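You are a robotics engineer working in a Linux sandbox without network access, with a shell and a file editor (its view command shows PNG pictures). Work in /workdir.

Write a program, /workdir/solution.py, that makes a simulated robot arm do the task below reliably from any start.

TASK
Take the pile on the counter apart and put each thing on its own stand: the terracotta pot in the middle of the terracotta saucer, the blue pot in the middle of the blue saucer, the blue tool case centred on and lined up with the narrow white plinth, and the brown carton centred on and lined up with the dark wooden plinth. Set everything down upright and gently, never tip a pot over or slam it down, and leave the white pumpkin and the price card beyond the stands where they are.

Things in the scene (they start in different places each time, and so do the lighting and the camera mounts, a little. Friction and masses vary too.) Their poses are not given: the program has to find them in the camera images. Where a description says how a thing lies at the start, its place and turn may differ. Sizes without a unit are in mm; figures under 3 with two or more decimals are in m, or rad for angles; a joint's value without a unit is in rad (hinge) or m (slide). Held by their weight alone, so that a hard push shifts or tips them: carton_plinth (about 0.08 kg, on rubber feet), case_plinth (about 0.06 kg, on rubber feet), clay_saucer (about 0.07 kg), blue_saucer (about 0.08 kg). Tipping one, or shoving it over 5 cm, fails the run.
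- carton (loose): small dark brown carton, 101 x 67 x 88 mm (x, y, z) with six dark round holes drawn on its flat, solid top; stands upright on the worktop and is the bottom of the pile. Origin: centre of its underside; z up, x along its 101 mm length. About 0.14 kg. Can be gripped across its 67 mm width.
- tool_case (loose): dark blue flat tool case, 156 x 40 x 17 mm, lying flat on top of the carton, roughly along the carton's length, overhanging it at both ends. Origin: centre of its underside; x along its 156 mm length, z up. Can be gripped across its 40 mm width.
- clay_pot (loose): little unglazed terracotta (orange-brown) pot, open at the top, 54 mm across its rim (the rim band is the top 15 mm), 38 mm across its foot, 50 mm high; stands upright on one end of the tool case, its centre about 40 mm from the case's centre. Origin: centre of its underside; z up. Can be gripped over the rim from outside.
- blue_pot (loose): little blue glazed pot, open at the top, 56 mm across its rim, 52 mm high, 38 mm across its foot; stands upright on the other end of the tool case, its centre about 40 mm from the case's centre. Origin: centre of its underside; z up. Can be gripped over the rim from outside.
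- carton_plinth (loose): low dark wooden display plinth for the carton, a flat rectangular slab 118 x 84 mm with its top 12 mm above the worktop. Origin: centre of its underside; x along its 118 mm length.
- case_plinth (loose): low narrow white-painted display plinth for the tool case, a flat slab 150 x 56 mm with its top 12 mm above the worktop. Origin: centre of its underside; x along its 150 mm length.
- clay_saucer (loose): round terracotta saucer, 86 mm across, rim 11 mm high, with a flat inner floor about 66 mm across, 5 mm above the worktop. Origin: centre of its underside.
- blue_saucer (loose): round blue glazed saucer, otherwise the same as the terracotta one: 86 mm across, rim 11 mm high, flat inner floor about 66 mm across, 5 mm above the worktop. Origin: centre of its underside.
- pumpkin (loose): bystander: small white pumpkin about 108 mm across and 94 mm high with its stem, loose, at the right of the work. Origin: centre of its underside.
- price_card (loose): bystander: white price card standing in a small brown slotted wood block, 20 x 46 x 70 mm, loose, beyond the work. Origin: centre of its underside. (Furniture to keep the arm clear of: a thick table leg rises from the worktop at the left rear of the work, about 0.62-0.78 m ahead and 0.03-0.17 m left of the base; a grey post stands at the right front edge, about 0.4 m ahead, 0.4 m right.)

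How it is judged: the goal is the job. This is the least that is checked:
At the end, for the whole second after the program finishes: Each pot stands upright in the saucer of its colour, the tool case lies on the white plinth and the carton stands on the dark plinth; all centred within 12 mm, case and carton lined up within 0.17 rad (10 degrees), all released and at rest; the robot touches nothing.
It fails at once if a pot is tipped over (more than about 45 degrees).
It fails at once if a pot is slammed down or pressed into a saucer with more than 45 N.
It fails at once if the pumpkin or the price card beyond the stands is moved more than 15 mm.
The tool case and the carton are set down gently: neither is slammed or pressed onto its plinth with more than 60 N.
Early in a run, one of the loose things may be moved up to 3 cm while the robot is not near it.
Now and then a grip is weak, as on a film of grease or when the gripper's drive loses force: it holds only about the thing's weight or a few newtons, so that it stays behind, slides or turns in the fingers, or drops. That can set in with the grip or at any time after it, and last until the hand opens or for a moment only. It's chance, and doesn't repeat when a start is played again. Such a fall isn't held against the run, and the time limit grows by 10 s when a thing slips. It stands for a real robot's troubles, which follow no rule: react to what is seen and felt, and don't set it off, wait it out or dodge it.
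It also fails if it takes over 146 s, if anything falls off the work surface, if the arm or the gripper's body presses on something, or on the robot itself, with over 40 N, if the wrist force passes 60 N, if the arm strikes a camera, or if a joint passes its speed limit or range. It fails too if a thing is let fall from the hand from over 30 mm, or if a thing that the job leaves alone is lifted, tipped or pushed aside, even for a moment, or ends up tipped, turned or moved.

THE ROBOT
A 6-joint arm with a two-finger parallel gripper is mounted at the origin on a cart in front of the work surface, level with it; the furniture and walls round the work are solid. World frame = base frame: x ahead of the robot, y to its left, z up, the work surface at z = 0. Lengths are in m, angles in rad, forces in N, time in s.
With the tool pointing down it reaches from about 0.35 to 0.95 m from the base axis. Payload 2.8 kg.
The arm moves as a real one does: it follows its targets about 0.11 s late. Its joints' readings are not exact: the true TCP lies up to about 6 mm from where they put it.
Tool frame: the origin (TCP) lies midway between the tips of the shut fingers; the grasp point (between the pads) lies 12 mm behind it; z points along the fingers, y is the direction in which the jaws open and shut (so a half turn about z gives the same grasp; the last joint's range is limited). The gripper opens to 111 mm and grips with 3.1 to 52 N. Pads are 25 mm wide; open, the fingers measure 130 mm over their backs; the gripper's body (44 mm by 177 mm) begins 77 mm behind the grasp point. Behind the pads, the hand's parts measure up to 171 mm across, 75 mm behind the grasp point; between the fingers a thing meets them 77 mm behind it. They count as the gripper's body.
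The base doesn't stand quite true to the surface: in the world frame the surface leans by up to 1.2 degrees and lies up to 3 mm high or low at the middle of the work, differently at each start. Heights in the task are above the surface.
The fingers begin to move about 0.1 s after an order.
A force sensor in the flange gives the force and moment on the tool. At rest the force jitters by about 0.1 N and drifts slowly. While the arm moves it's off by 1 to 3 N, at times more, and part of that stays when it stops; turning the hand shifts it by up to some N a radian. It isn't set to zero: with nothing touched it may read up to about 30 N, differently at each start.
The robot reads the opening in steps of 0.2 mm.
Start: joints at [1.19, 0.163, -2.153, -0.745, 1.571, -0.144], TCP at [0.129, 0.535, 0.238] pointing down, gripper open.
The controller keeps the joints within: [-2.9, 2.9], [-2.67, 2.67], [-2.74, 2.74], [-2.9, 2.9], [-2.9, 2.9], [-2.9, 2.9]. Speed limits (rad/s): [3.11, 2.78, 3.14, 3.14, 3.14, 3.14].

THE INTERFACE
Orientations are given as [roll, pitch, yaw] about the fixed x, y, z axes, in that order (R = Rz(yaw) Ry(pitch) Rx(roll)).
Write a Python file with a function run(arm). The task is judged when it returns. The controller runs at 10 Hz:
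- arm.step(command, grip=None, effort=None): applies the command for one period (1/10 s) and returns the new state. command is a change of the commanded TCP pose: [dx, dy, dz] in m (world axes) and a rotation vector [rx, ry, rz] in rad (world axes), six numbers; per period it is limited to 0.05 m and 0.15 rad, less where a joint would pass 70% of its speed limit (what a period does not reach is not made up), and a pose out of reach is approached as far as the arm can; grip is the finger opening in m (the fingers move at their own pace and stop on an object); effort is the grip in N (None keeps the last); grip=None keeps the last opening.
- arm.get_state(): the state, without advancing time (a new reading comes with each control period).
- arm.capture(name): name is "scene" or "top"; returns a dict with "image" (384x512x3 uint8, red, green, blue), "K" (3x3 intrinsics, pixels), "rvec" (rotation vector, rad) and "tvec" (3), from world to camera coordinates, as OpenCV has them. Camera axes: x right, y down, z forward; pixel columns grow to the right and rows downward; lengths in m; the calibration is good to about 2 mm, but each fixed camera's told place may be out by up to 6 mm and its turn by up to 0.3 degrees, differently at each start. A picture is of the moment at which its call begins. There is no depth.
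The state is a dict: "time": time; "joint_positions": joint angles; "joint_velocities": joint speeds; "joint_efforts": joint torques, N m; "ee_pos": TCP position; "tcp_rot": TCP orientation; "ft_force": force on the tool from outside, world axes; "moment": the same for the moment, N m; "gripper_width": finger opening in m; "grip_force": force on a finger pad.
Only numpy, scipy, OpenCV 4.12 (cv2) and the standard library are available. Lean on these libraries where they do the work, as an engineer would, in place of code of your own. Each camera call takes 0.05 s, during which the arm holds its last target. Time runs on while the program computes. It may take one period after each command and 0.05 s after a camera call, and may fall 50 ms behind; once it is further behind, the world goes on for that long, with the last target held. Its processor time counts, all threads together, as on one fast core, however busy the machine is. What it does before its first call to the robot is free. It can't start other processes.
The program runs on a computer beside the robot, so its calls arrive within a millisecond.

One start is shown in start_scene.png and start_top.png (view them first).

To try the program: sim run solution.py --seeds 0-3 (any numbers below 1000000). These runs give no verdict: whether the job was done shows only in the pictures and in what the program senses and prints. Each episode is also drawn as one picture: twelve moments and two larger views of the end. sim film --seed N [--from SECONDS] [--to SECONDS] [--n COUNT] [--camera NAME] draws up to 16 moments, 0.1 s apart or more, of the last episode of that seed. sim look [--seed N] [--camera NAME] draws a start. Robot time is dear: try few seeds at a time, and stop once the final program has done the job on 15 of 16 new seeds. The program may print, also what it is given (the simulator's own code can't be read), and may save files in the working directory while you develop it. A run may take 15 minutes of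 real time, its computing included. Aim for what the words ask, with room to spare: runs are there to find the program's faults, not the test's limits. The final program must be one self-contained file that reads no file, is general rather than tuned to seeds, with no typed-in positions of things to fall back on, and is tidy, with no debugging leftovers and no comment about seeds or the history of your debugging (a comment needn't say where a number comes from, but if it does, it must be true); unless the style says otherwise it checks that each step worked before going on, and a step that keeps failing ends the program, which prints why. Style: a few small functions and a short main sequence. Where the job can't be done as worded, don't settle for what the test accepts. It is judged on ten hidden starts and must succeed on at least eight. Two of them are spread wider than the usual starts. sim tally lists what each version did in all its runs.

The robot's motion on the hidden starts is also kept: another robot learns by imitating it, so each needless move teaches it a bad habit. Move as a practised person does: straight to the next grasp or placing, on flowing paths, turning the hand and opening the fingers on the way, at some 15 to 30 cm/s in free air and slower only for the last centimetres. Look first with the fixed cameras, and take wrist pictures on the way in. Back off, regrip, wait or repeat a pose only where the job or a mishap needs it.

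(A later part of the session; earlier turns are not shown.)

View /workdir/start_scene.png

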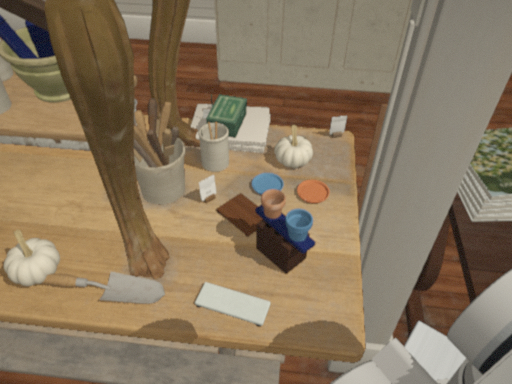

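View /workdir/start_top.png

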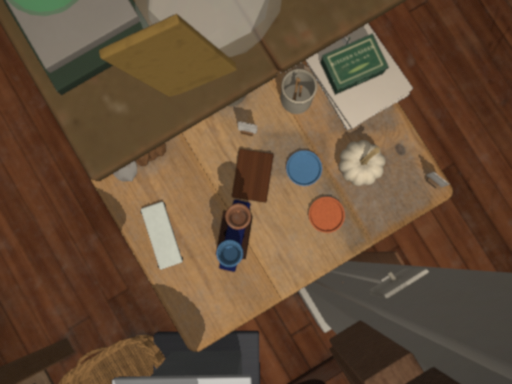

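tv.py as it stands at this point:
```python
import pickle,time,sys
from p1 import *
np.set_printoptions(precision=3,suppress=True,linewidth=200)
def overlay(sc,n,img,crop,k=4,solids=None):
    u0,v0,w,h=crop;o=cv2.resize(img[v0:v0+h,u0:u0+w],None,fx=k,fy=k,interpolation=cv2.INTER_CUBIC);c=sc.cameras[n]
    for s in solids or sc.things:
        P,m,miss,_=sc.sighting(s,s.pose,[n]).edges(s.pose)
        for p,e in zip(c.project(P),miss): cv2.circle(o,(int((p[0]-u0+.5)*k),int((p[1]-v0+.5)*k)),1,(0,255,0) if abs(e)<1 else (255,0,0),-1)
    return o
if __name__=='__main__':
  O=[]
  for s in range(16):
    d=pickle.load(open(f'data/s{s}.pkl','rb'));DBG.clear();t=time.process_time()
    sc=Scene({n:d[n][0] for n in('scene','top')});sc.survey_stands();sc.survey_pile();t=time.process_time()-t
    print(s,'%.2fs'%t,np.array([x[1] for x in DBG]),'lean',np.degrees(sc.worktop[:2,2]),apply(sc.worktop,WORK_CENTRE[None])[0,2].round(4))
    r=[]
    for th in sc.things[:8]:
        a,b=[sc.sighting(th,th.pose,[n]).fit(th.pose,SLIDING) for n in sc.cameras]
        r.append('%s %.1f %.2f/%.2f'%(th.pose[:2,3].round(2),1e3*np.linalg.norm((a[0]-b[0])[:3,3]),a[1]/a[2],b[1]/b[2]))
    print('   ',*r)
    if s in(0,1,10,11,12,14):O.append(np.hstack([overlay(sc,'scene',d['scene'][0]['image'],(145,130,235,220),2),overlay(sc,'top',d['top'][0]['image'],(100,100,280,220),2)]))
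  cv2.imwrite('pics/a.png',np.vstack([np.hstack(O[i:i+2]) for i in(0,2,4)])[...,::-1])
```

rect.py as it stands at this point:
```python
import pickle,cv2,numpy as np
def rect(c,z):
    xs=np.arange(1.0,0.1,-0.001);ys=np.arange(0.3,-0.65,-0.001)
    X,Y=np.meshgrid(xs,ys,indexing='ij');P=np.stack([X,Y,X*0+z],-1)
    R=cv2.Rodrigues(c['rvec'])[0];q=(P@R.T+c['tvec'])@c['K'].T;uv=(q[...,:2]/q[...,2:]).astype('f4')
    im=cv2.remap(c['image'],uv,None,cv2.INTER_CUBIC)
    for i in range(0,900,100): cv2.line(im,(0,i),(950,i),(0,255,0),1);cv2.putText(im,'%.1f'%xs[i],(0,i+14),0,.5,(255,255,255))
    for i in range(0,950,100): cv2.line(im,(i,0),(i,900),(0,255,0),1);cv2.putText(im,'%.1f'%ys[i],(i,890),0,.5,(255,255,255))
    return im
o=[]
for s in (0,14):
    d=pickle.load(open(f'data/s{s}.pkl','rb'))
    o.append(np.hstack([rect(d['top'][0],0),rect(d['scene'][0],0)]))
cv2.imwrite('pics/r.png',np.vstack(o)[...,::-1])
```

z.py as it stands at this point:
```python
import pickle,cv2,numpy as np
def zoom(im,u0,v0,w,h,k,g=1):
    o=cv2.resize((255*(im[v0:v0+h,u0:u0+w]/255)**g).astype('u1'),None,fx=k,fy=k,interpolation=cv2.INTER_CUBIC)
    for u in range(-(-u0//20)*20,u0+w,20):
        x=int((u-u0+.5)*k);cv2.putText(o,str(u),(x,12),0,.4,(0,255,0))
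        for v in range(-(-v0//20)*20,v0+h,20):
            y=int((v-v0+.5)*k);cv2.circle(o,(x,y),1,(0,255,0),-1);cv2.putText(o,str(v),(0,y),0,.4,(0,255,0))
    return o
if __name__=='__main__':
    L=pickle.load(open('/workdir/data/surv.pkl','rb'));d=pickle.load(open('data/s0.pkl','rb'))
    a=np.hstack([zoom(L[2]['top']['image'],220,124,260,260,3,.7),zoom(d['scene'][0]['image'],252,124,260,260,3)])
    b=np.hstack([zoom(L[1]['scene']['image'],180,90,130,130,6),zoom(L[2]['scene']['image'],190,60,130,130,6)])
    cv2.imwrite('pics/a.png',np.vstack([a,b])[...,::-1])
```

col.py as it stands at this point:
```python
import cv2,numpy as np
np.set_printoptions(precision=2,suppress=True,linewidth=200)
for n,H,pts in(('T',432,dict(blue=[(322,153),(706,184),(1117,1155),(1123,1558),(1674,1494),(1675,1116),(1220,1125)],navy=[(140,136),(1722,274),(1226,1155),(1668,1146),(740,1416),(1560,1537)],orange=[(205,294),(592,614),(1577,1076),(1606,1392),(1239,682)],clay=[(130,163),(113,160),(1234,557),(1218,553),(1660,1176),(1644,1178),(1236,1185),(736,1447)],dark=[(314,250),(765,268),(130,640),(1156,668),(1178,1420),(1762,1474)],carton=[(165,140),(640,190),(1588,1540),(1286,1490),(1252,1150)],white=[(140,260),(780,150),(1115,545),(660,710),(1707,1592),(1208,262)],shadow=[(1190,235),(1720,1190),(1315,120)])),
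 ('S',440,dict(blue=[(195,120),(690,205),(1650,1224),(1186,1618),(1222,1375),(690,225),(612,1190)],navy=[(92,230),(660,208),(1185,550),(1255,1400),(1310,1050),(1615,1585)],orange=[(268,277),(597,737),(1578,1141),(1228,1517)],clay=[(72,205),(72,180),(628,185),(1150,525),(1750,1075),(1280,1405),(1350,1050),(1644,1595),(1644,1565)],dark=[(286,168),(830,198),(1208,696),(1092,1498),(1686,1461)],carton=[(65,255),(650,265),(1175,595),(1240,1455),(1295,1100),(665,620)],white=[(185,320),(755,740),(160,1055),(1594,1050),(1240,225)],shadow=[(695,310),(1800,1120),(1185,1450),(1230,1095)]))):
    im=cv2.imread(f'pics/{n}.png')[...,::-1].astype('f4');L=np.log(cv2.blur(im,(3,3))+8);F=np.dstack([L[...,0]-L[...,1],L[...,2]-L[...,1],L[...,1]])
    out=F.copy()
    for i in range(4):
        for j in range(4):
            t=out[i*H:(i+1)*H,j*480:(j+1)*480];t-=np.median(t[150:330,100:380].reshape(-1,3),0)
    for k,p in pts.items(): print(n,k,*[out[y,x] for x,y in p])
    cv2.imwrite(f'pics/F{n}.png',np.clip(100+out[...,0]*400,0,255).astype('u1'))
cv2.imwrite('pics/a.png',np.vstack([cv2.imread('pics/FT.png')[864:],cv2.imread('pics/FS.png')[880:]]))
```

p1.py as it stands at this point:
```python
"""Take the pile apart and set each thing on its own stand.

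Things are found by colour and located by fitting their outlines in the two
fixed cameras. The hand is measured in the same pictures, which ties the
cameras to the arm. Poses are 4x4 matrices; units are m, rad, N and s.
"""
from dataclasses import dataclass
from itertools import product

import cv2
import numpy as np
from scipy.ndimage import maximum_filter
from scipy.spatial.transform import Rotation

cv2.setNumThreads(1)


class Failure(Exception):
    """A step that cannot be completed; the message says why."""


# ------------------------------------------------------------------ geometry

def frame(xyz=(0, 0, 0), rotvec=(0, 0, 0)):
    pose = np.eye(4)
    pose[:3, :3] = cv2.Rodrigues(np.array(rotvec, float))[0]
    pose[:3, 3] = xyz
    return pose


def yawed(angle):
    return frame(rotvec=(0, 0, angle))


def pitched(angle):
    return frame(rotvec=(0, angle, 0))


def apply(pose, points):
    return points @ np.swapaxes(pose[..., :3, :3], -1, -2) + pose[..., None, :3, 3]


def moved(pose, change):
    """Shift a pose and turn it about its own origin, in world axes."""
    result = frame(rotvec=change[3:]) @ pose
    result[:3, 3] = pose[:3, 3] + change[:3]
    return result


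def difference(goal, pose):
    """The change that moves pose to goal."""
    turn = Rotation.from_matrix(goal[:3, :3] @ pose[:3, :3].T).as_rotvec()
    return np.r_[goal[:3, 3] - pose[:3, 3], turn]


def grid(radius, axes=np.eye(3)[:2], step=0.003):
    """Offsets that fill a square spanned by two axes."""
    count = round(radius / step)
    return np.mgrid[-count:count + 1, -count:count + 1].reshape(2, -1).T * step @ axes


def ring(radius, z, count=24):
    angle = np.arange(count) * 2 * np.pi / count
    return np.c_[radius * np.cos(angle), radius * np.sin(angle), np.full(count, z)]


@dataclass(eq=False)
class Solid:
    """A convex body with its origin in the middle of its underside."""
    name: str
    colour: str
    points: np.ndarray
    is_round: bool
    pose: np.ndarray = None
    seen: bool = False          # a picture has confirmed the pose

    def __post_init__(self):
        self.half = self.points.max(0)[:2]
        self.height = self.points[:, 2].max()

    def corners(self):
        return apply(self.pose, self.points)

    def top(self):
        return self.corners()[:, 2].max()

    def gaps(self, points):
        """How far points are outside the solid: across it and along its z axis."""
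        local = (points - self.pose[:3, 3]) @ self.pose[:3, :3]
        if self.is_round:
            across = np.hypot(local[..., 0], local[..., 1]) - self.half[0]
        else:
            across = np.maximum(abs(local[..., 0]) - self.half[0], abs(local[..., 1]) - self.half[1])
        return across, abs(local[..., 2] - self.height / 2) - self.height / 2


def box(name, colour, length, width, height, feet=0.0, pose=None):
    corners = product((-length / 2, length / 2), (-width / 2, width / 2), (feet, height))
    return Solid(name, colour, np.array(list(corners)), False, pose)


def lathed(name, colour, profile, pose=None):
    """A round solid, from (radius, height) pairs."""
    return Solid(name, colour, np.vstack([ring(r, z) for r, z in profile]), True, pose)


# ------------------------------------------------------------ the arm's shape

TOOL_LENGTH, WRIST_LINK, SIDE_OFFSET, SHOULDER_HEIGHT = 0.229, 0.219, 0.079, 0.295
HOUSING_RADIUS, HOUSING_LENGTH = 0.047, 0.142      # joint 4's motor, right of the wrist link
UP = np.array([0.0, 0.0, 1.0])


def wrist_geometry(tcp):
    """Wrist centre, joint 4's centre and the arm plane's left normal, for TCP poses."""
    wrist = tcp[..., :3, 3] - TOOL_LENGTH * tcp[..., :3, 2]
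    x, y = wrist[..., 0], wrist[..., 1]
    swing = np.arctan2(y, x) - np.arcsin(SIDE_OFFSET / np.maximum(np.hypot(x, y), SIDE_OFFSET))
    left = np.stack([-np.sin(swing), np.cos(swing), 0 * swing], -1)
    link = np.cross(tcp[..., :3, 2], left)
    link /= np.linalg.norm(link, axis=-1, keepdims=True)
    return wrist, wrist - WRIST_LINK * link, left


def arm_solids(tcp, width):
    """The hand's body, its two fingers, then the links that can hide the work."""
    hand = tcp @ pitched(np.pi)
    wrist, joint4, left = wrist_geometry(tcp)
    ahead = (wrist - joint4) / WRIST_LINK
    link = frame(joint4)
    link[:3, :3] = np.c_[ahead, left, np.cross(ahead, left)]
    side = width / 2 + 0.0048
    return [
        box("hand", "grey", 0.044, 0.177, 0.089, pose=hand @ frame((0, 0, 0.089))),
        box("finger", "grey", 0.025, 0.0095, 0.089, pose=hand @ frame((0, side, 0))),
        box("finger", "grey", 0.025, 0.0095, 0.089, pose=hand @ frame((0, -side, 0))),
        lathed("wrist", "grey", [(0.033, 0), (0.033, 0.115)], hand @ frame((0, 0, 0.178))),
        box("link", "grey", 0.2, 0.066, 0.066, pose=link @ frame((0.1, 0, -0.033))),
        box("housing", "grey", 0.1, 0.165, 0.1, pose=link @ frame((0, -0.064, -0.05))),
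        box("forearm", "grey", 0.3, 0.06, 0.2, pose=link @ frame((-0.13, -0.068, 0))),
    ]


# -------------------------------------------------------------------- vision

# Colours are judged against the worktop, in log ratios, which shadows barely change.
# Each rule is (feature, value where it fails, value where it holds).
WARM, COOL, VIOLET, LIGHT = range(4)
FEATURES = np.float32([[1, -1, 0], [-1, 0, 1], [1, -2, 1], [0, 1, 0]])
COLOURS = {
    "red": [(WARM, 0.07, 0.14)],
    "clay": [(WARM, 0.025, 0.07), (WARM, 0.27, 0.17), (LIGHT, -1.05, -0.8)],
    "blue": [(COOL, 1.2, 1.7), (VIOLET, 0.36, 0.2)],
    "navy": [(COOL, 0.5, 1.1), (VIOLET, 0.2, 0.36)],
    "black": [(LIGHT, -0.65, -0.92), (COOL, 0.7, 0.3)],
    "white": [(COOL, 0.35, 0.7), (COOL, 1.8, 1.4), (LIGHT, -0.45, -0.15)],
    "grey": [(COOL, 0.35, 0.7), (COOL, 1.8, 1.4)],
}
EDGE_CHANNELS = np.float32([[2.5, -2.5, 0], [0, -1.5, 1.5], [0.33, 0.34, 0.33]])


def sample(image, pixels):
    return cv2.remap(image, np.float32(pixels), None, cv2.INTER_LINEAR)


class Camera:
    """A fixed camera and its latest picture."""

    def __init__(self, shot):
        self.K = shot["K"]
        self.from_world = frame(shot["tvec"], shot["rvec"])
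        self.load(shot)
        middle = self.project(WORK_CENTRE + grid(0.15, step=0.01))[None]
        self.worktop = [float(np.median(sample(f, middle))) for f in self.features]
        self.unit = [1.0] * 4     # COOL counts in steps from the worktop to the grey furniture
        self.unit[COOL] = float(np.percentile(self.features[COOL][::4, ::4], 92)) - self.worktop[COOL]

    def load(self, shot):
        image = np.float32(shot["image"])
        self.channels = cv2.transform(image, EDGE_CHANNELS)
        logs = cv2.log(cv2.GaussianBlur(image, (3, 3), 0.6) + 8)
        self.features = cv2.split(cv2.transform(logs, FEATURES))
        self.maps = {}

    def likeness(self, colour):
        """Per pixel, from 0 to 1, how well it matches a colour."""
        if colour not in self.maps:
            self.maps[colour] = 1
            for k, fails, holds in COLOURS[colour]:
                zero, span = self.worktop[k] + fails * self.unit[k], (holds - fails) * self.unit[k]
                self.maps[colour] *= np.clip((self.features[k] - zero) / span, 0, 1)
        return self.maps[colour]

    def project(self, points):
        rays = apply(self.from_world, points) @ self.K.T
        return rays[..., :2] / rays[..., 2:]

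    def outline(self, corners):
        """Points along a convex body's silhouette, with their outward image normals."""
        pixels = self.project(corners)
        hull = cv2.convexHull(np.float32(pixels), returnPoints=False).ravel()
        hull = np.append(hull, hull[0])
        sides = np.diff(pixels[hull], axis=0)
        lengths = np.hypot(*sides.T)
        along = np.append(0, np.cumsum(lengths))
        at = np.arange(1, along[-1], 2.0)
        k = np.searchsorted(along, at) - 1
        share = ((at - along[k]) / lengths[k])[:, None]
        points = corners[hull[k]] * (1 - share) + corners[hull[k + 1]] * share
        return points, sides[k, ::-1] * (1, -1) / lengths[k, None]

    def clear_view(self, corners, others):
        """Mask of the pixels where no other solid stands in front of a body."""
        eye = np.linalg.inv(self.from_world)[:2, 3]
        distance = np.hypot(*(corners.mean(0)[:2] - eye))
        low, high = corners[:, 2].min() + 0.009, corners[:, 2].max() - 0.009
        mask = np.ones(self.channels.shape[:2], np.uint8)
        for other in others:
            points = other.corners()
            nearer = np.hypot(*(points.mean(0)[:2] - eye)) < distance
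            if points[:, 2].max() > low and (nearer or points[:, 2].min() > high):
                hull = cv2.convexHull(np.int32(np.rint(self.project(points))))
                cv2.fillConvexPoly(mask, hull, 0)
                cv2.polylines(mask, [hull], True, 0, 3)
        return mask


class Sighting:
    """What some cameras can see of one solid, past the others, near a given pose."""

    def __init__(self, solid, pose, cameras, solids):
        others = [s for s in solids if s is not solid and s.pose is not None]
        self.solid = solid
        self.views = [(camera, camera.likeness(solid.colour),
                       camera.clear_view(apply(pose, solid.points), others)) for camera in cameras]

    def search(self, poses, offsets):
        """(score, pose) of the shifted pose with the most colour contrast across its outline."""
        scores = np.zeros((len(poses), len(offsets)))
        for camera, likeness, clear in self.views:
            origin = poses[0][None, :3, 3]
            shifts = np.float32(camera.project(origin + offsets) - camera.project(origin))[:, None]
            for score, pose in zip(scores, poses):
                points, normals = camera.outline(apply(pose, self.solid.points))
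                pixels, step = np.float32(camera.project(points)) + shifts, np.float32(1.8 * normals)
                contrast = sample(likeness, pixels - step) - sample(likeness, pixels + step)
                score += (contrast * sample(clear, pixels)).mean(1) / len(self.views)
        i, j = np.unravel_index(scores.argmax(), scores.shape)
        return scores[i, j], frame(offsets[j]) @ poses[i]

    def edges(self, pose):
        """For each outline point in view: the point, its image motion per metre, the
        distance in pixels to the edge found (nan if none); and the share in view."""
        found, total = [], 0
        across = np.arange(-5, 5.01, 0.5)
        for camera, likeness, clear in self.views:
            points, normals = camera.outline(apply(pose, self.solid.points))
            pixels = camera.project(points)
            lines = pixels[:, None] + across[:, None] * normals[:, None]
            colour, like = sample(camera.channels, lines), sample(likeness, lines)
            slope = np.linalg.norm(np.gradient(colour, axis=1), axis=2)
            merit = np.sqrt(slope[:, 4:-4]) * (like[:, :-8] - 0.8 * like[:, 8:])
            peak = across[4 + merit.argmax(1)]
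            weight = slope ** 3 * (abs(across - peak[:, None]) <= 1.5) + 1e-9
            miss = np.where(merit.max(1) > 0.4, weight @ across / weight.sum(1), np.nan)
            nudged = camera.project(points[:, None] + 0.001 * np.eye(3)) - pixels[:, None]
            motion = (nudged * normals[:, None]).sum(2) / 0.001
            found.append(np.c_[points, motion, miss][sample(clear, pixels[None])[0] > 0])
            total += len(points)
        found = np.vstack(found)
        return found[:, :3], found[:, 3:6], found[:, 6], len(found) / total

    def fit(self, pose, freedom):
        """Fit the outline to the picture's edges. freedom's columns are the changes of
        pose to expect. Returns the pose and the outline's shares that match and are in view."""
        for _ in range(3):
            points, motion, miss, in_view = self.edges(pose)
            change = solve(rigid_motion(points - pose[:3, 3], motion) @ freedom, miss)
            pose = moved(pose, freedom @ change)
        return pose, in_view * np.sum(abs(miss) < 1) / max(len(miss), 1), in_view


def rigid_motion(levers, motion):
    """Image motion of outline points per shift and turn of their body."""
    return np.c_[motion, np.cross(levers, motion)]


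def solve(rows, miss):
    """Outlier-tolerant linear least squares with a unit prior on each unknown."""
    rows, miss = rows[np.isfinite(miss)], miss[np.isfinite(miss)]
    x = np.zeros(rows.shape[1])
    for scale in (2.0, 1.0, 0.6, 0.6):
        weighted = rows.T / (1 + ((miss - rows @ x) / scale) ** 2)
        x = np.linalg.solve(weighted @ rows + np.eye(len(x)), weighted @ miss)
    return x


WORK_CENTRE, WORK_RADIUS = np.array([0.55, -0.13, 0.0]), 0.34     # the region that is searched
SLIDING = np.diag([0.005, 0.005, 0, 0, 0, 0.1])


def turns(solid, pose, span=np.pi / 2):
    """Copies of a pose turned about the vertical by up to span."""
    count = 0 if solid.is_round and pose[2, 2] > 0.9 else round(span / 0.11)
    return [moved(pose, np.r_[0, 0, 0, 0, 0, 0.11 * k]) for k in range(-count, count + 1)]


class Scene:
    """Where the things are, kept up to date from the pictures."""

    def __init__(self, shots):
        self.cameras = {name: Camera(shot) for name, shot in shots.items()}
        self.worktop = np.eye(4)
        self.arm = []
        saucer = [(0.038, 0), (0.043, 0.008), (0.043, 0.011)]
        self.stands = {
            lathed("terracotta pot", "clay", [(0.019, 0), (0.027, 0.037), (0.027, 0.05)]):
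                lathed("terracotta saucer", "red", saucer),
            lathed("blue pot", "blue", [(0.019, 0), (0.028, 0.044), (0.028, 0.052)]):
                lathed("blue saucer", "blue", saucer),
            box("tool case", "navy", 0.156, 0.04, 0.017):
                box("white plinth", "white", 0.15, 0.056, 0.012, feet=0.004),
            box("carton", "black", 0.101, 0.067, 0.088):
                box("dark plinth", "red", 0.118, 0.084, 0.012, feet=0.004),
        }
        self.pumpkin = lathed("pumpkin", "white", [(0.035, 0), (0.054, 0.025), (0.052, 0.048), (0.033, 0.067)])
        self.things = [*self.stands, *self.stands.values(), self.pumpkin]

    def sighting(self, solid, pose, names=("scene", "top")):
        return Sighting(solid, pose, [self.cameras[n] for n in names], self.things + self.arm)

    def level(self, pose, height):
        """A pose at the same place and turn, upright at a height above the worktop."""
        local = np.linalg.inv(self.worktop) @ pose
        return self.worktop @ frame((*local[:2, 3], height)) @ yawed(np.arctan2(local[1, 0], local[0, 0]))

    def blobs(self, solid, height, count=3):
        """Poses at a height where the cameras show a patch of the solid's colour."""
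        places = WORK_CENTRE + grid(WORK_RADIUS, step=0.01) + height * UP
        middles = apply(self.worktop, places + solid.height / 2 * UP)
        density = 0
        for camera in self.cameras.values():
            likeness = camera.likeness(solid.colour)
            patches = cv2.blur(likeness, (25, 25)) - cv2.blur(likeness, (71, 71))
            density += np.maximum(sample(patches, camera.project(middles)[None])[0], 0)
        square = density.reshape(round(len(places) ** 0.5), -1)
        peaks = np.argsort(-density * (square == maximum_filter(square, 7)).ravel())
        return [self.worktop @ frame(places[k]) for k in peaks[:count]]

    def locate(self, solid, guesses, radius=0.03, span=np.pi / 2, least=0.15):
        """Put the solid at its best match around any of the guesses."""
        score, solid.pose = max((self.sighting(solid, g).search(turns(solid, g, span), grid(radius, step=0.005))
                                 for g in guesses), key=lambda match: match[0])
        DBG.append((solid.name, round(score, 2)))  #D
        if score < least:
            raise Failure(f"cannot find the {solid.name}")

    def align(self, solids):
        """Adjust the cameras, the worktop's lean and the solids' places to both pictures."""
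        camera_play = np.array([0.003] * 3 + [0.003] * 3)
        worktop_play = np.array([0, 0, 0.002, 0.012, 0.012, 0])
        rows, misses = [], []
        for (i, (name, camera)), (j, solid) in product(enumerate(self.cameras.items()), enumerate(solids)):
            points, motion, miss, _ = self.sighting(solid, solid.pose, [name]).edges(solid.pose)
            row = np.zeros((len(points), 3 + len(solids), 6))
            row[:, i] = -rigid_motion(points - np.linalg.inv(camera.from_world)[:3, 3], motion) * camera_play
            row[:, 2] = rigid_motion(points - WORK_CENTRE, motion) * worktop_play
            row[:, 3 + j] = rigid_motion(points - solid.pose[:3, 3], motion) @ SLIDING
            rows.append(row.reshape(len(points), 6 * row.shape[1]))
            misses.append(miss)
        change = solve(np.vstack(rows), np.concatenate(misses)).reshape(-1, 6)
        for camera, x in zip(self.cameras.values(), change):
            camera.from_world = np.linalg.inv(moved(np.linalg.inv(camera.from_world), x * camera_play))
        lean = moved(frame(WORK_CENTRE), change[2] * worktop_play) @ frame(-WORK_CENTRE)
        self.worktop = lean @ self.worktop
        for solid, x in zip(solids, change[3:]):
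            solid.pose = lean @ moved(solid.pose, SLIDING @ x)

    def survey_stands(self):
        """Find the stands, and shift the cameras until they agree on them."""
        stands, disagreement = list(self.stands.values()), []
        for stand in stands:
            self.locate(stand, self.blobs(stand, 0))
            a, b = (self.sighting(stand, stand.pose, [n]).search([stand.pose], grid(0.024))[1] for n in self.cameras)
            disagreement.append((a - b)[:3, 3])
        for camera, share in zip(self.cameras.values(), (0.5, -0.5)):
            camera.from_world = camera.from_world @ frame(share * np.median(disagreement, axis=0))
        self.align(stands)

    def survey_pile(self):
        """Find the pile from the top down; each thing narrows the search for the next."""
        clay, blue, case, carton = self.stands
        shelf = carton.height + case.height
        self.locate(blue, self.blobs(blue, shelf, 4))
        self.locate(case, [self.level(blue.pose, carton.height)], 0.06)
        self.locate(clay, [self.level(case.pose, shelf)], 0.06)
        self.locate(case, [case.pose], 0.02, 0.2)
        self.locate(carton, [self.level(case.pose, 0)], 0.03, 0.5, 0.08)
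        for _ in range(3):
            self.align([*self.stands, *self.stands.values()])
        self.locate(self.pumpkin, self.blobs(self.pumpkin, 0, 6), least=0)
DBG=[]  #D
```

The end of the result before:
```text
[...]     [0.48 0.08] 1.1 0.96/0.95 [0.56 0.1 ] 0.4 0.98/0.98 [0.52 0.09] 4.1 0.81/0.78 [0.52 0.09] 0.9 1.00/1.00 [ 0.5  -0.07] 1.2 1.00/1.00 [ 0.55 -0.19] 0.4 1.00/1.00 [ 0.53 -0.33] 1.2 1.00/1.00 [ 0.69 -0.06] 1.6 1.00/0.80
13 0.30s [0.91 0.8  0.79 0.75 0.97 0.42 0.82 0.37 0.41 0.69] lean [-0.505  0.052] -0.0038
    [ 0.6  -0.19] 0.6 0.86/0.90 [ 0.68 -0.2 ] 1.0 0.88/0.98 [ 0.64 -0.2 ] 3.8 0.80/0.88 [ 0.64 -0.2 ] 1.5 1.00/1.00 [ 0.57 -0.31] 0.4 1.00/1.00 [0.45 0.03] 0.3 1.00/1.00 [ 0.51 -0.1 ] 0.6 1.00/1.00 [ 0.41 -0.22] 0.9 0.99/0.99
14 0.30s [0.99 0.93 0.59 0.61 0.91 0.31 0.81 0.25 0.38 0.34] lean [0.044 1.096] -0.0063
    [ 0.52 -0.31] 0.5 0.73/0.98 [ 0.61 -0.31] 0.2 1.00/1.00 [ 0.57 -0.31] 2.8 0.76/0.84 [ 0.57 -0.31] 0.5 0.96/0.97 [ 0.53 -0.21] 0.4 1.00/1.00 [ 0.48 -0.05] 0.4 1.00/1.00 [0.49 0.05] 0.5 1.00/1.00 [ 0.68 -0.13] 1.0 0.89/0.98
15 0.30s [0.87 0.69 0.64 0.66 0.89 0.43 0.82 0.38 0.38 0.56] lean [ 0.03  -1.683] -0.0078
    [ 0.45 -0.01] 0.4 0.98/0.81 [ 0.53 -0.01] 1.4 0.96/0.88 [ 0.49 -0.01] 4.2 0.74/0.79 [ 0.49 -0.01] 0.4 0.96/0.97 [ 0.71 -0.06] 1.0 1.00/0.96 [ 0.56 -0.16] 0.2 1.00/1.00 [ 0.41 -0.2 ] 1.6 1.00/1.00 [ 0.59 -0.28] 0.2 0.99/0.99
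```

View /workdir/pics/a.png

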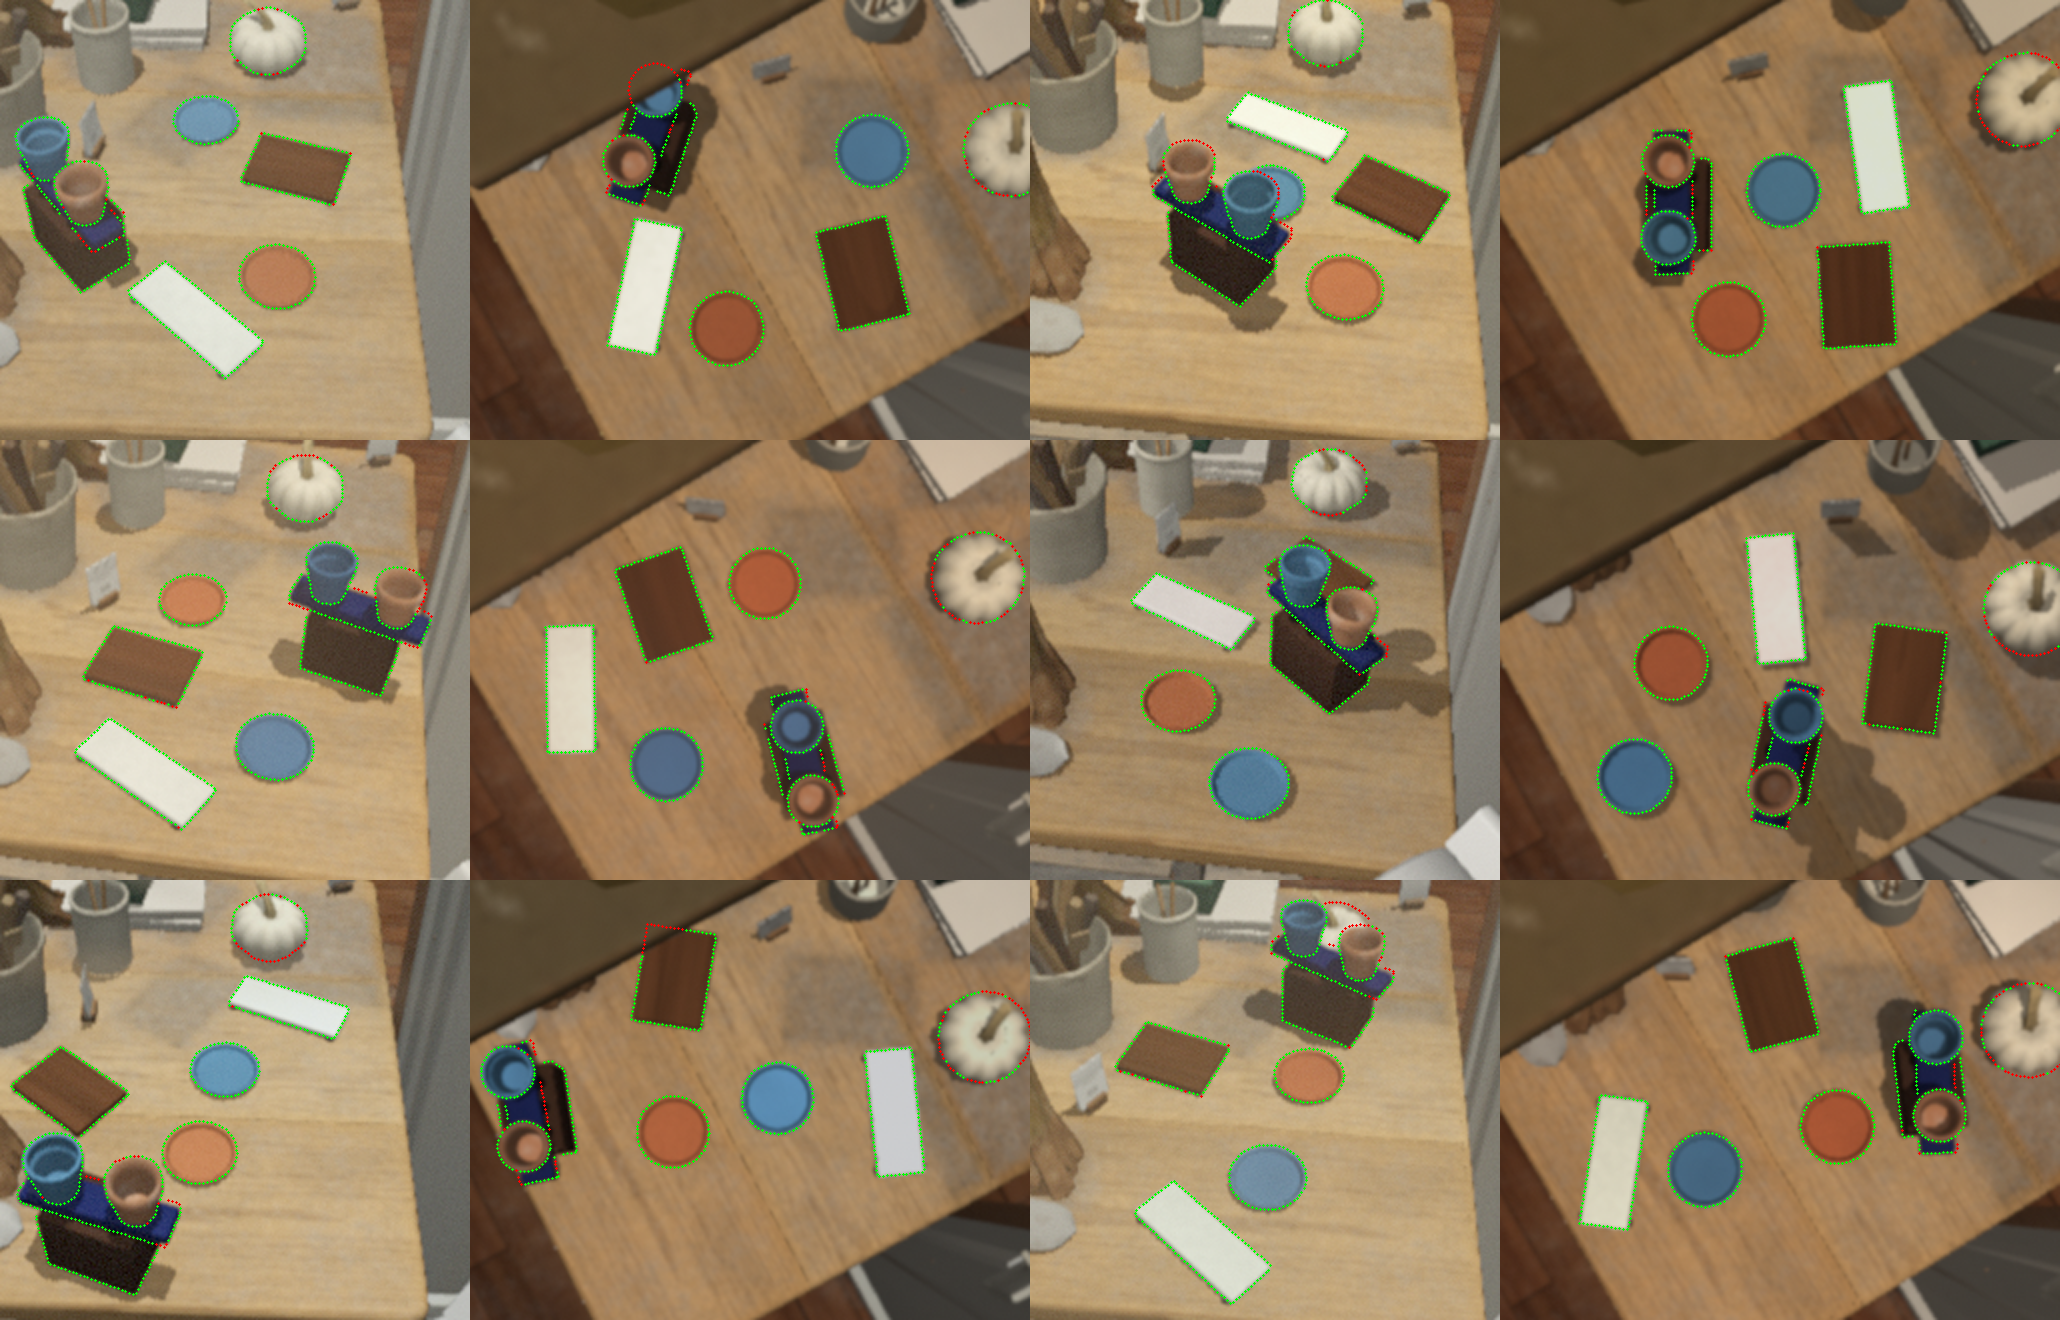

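```bash
cd /workdir; sed -i 's/camera_play = np.array(\[0.003\] \* 3 + \[0.003\] \* 3)/camera_play = 0.001/; s/np.array(\[0, 0, 0.002, 0.012, 0.012, 0\])/np.array([0, 0, 0.0005, 0.004, 0.004, 0])/' p1.py
cat > tv2.py <<'E'
from tv import *
res={}
for s in range(16):
    d=pickle.load(open(f'data/s{s}.pkl','rb'))
    sc=Scene({n:d[n][0] for n in('scene','top')});sc.survey_stands();sc.survey_pile()
    print(s,np.degrees(sc.worktop[:2,2]),apply(sc.worktop,WORK_CENTRE[None])[0,2].round(4),(np.linalg.inv(sc.things[3].pose)@sc.things[2].pose)[:2,3],(np.linalg.inv(sc.things[2].pose)@sc.things[0].pose)[:2,3],(np.linalg.inv(sc.things[2].pose)@sc.things[1].pose)[:2,3])
    for th in sc.things[:8]:
        P,m,miss,_=sc.sighting(th,th.pose).edges(th.pose);l=apply(np.linalg.inv(th.pose),P);ml=m@th.pose[:3,:3]
        rows=np.c_[rigid_motion(P-th.pose[:3,3],m)@SLIDING,ml[:,:2]*l[:,:2]/th.half/2*.01,ml[:,2]*l[:,2]/th.height*.01,ml[:,2]*(1-l[:,2]/th.height)*.01]
        res.setdefault(th.name,[]).append(solve(rows,miss)[6:]*10)
for k,v in res.items():print(k,np.mean(v,0),np.std(v,0))
d=pickle.load(open(f'data/s0.pkl','rb'));sc=Scene({n:d[n][0] for n in('scene','top')});sc.survey_stands();sc.survey_pile();O=[]
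for l in pickle.load(open('data/surv.pkl','rb')):
    st=l['state'];tcp=frame(st['ee_pos'],Rotation.from_euler('xyz',st['tcp_rot']).as_rotvec());off=np.zeros(3)
    for n in sc.cameras: sc.cameras[n].load(l[n])
    for it in range(5):
        sc.arm=arm_solids(frame(off)@tcp,st['gripper_width']);E=[sc.sighting(a,a.pose).edges(a.pose) for a in sc.arm[:3]]
        off+=.005*solve(np.vstack([e[1] for e in E])*.005,np.concatenate([e[2] for e in E]))
    print(off*1e3)
    O.append(np.vstack([overlay(sc,'scene',l['scene']['image'],(130,40,200,300),3,sc.arm),overlay(sc,'top',l['top']['image'],([0,100,200,180][len(O)],100,200,250),3,sc.arm)]))
cv2.imwrite('pics/a.png',np.hstack(O)[...,::-1])
E
OMP_NUM_THREADS=1 python3 tv2.py
```

View /workdir/pics/a.png

```text
0 [-0.29  -1.201] -0.0011 [0.003 0.001] [-0.04   0.002] [0.039 0.003]
1 [ 0.339 -1.076] -0.0015 [0.001 0.003] [0.04 0.  ] [-0.04  0.  ]
2 [ 0.136 -1.247] -0.001 [0.002 0.001] [-0.041  0.002] [0.038 0.006]
3 [-0.731  0.468] -0.0017 [-0.003 -0.002] [ 0.039 -0.001] [-0.041  0.003]
4 [0.788 0.745] -0.0011 [-0.003 -0.001] [-0.039  0.001] [0.04  0.004]
5 [-0.181 -0.559] -0.0013 [ 0.003 -0.003] [ 0.039 -0.   ] [-0.042  0.003]
6 [0.37  0.271] -0.0006 [-0.002 -0.003] [0.04  0.001] [-0.041  0.003]
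7 [-0.469 -1.671] -0.001 [ 0.    -0.003] [0.039 0.002] [-0.041  0.002]
8 [0.278 0.843] -0.0013 [-0.001 -0.005] [0.039 0.   ] [-0.041  0.002]
9 [-0.058 -0.219] -0.0015 [0.005 0.003] [0.04  0.003] [-0.039  0.001]
10 [0.859 0.084] -0.0012 [-0.001  0.001] [-0.041  0.001] [ 0.039 -0.   ]
11 [0.329 0.157] -0.0015 [-0.001 -0.001] [-0.04   0.003] [0.038 0.001]
12 [0.169 0.593] -0.0016 [-0.004  0.002] [-0.042 -0.   ] [0.039 0.002]
13 [-0.227 -0.151] -0.0008 [ 0.005 -0.001] [-0.041  0.   ] [0.04  0.002]
14 [0.3   0.643] -0.0012 [ 0.001 -0.002] [-0.043  0.001] [0.039 0.004]
15 [-0.102 -1.862] -0.0014 [-0.001  0.003] [-0.04   0.002] [0.039 0.004]
terracotta pot [ 0.353 -0.275 -3.49   1.803] [0.501 0.846 1.819 1.652]
blue pot [ 0.607  0.53  -1.77  -0.815] [0.314 0.504 1.154 1.021]
tool case [-1.787 -2.815 -4.009  2.114] [0.466 0.529 1.195 1.086]
carton [-2.432 -0.89  -1.028  1.06 ] [0.573 0.803 1.581 0.914]
terracotta saucer [-0.562 -0.618 -0.319  1.532] [0.385 0.463 0.968 1.224]
blue saucer [-0.91  -0.826 -0.445  1.655] [0.367 0.369 0.757 1.352]
white plinth [-0.338 -0.528 -0.559  1.14 ] [0.494 0.428 0.742 1.963]
dark plinth [ 0.104  0.326 -2.003  1.045] [0.633 0.507 1.168 1.164]
[ 2.063 -2.105  2.891]
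[ 1.522 -3.187  2.496]
[ 0.643 -4.031  0.137]
[ 0.991 -4.425  0.703]
```

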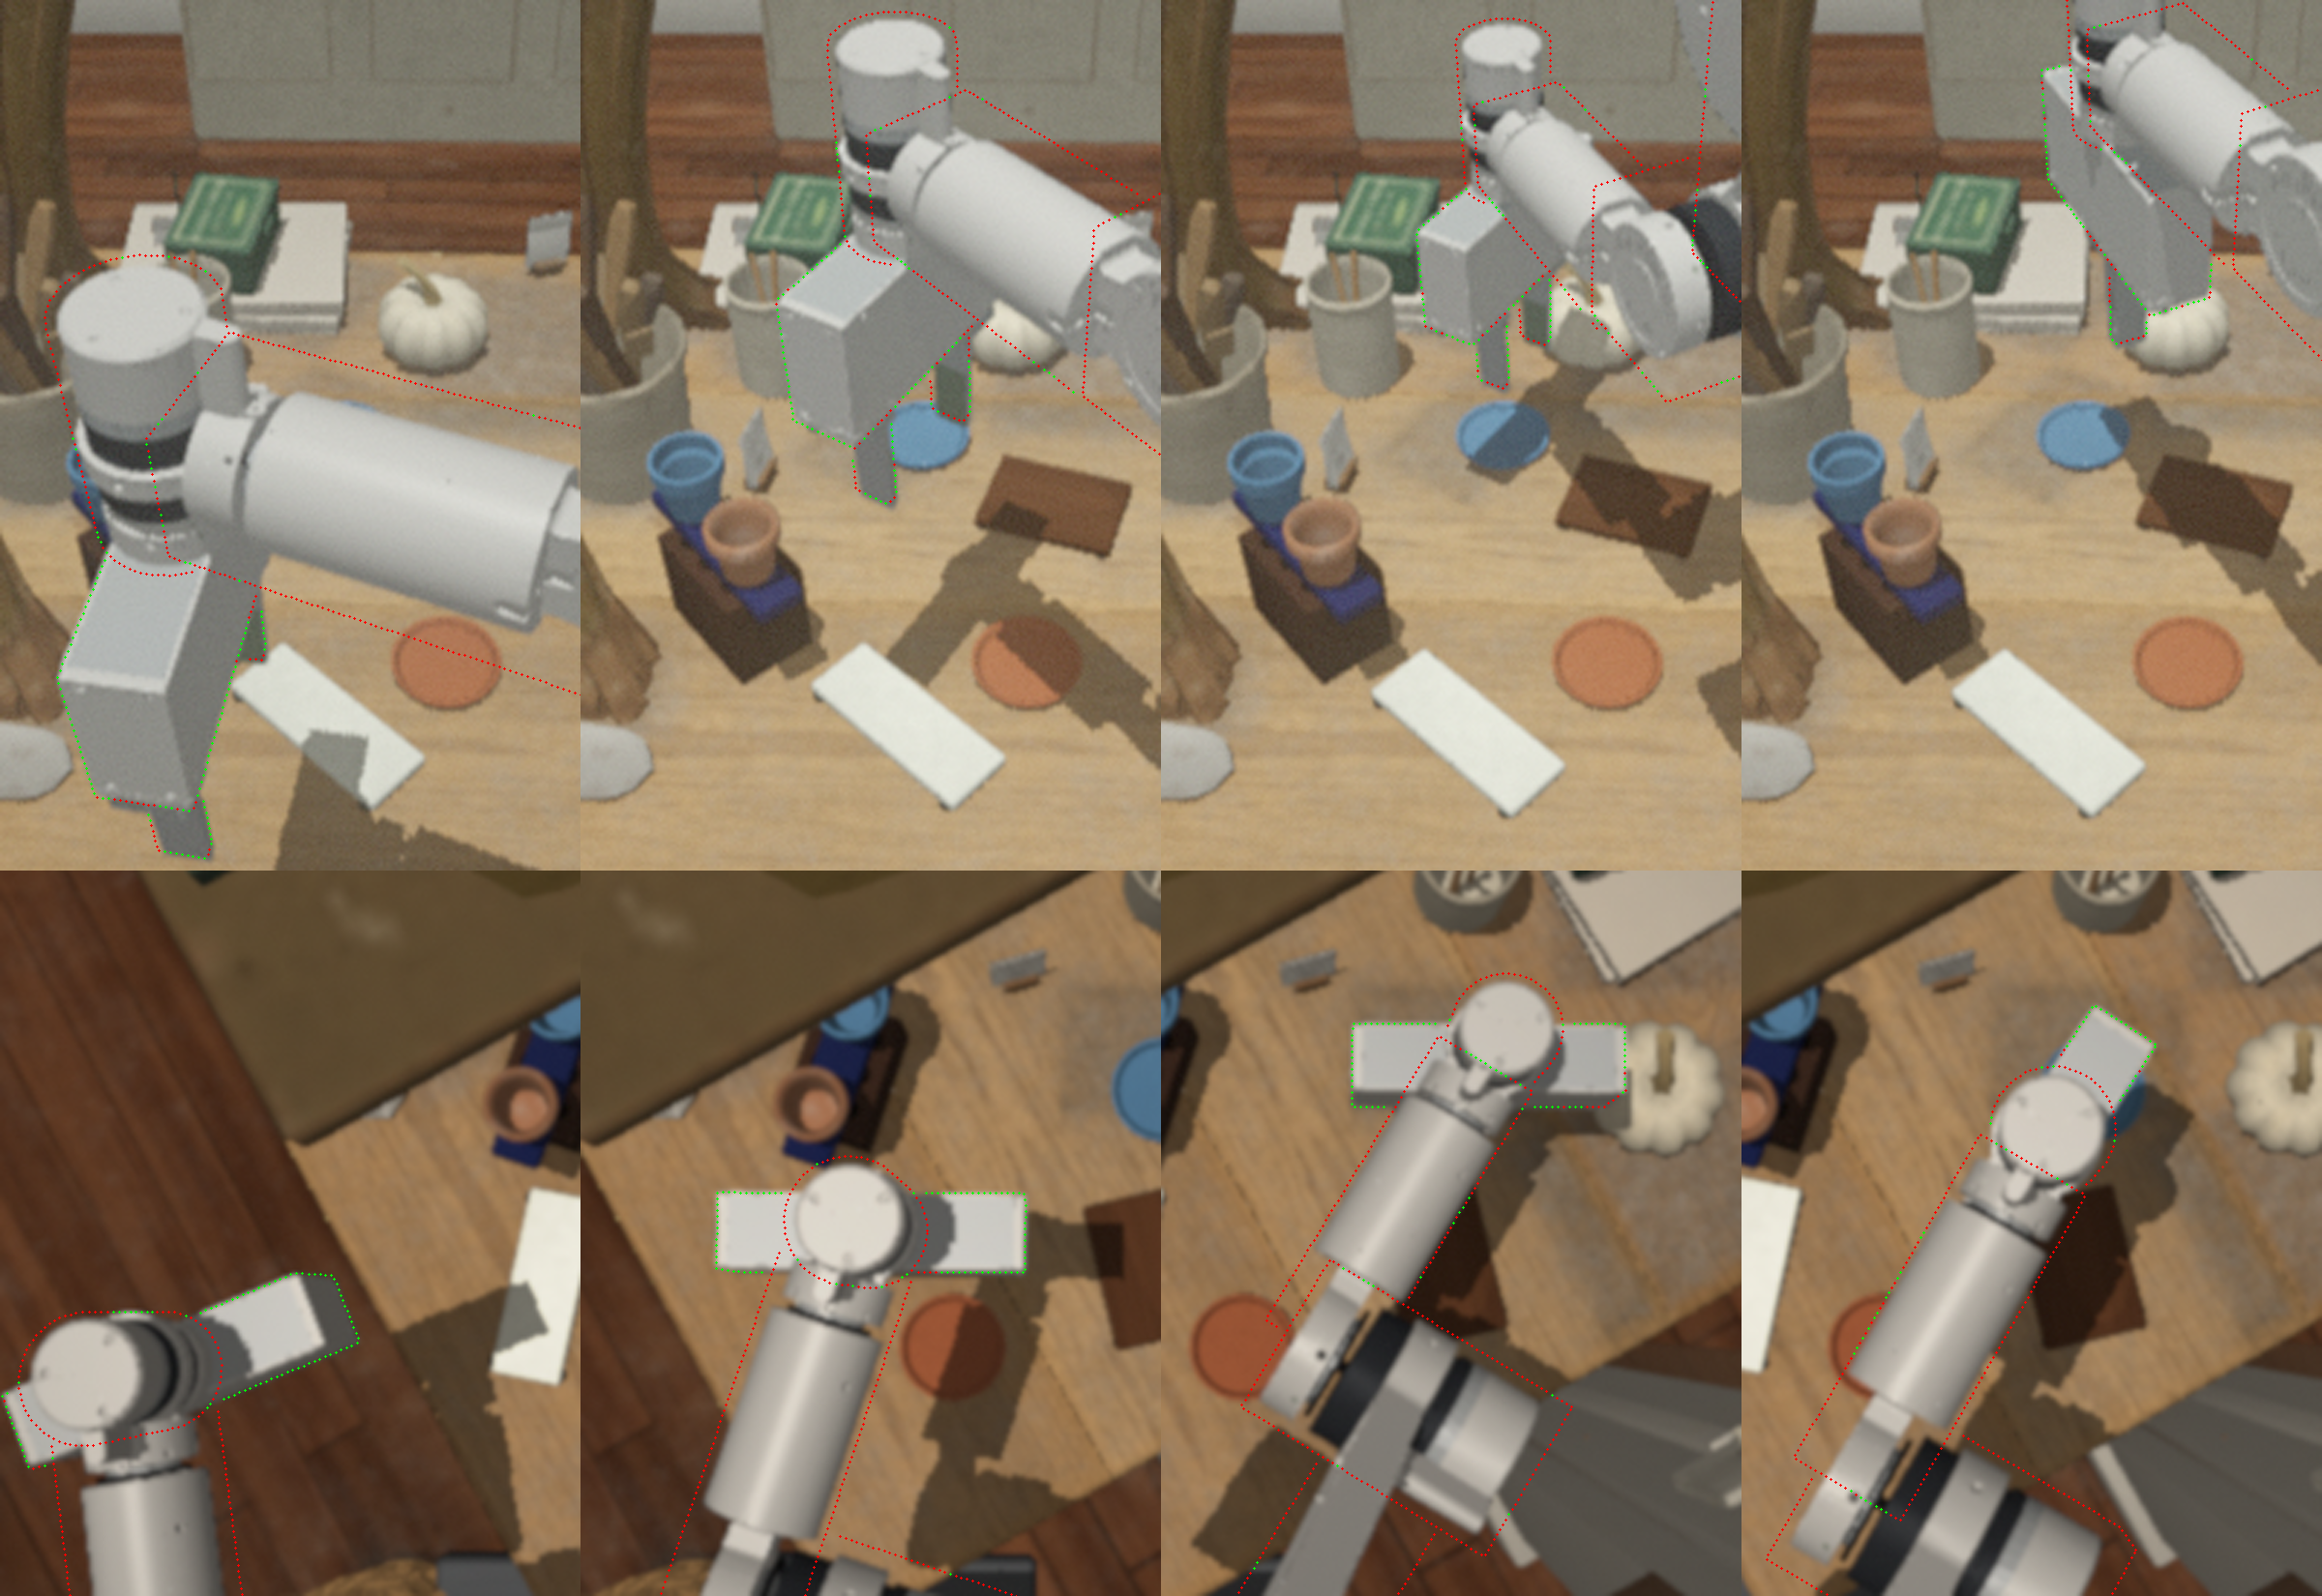

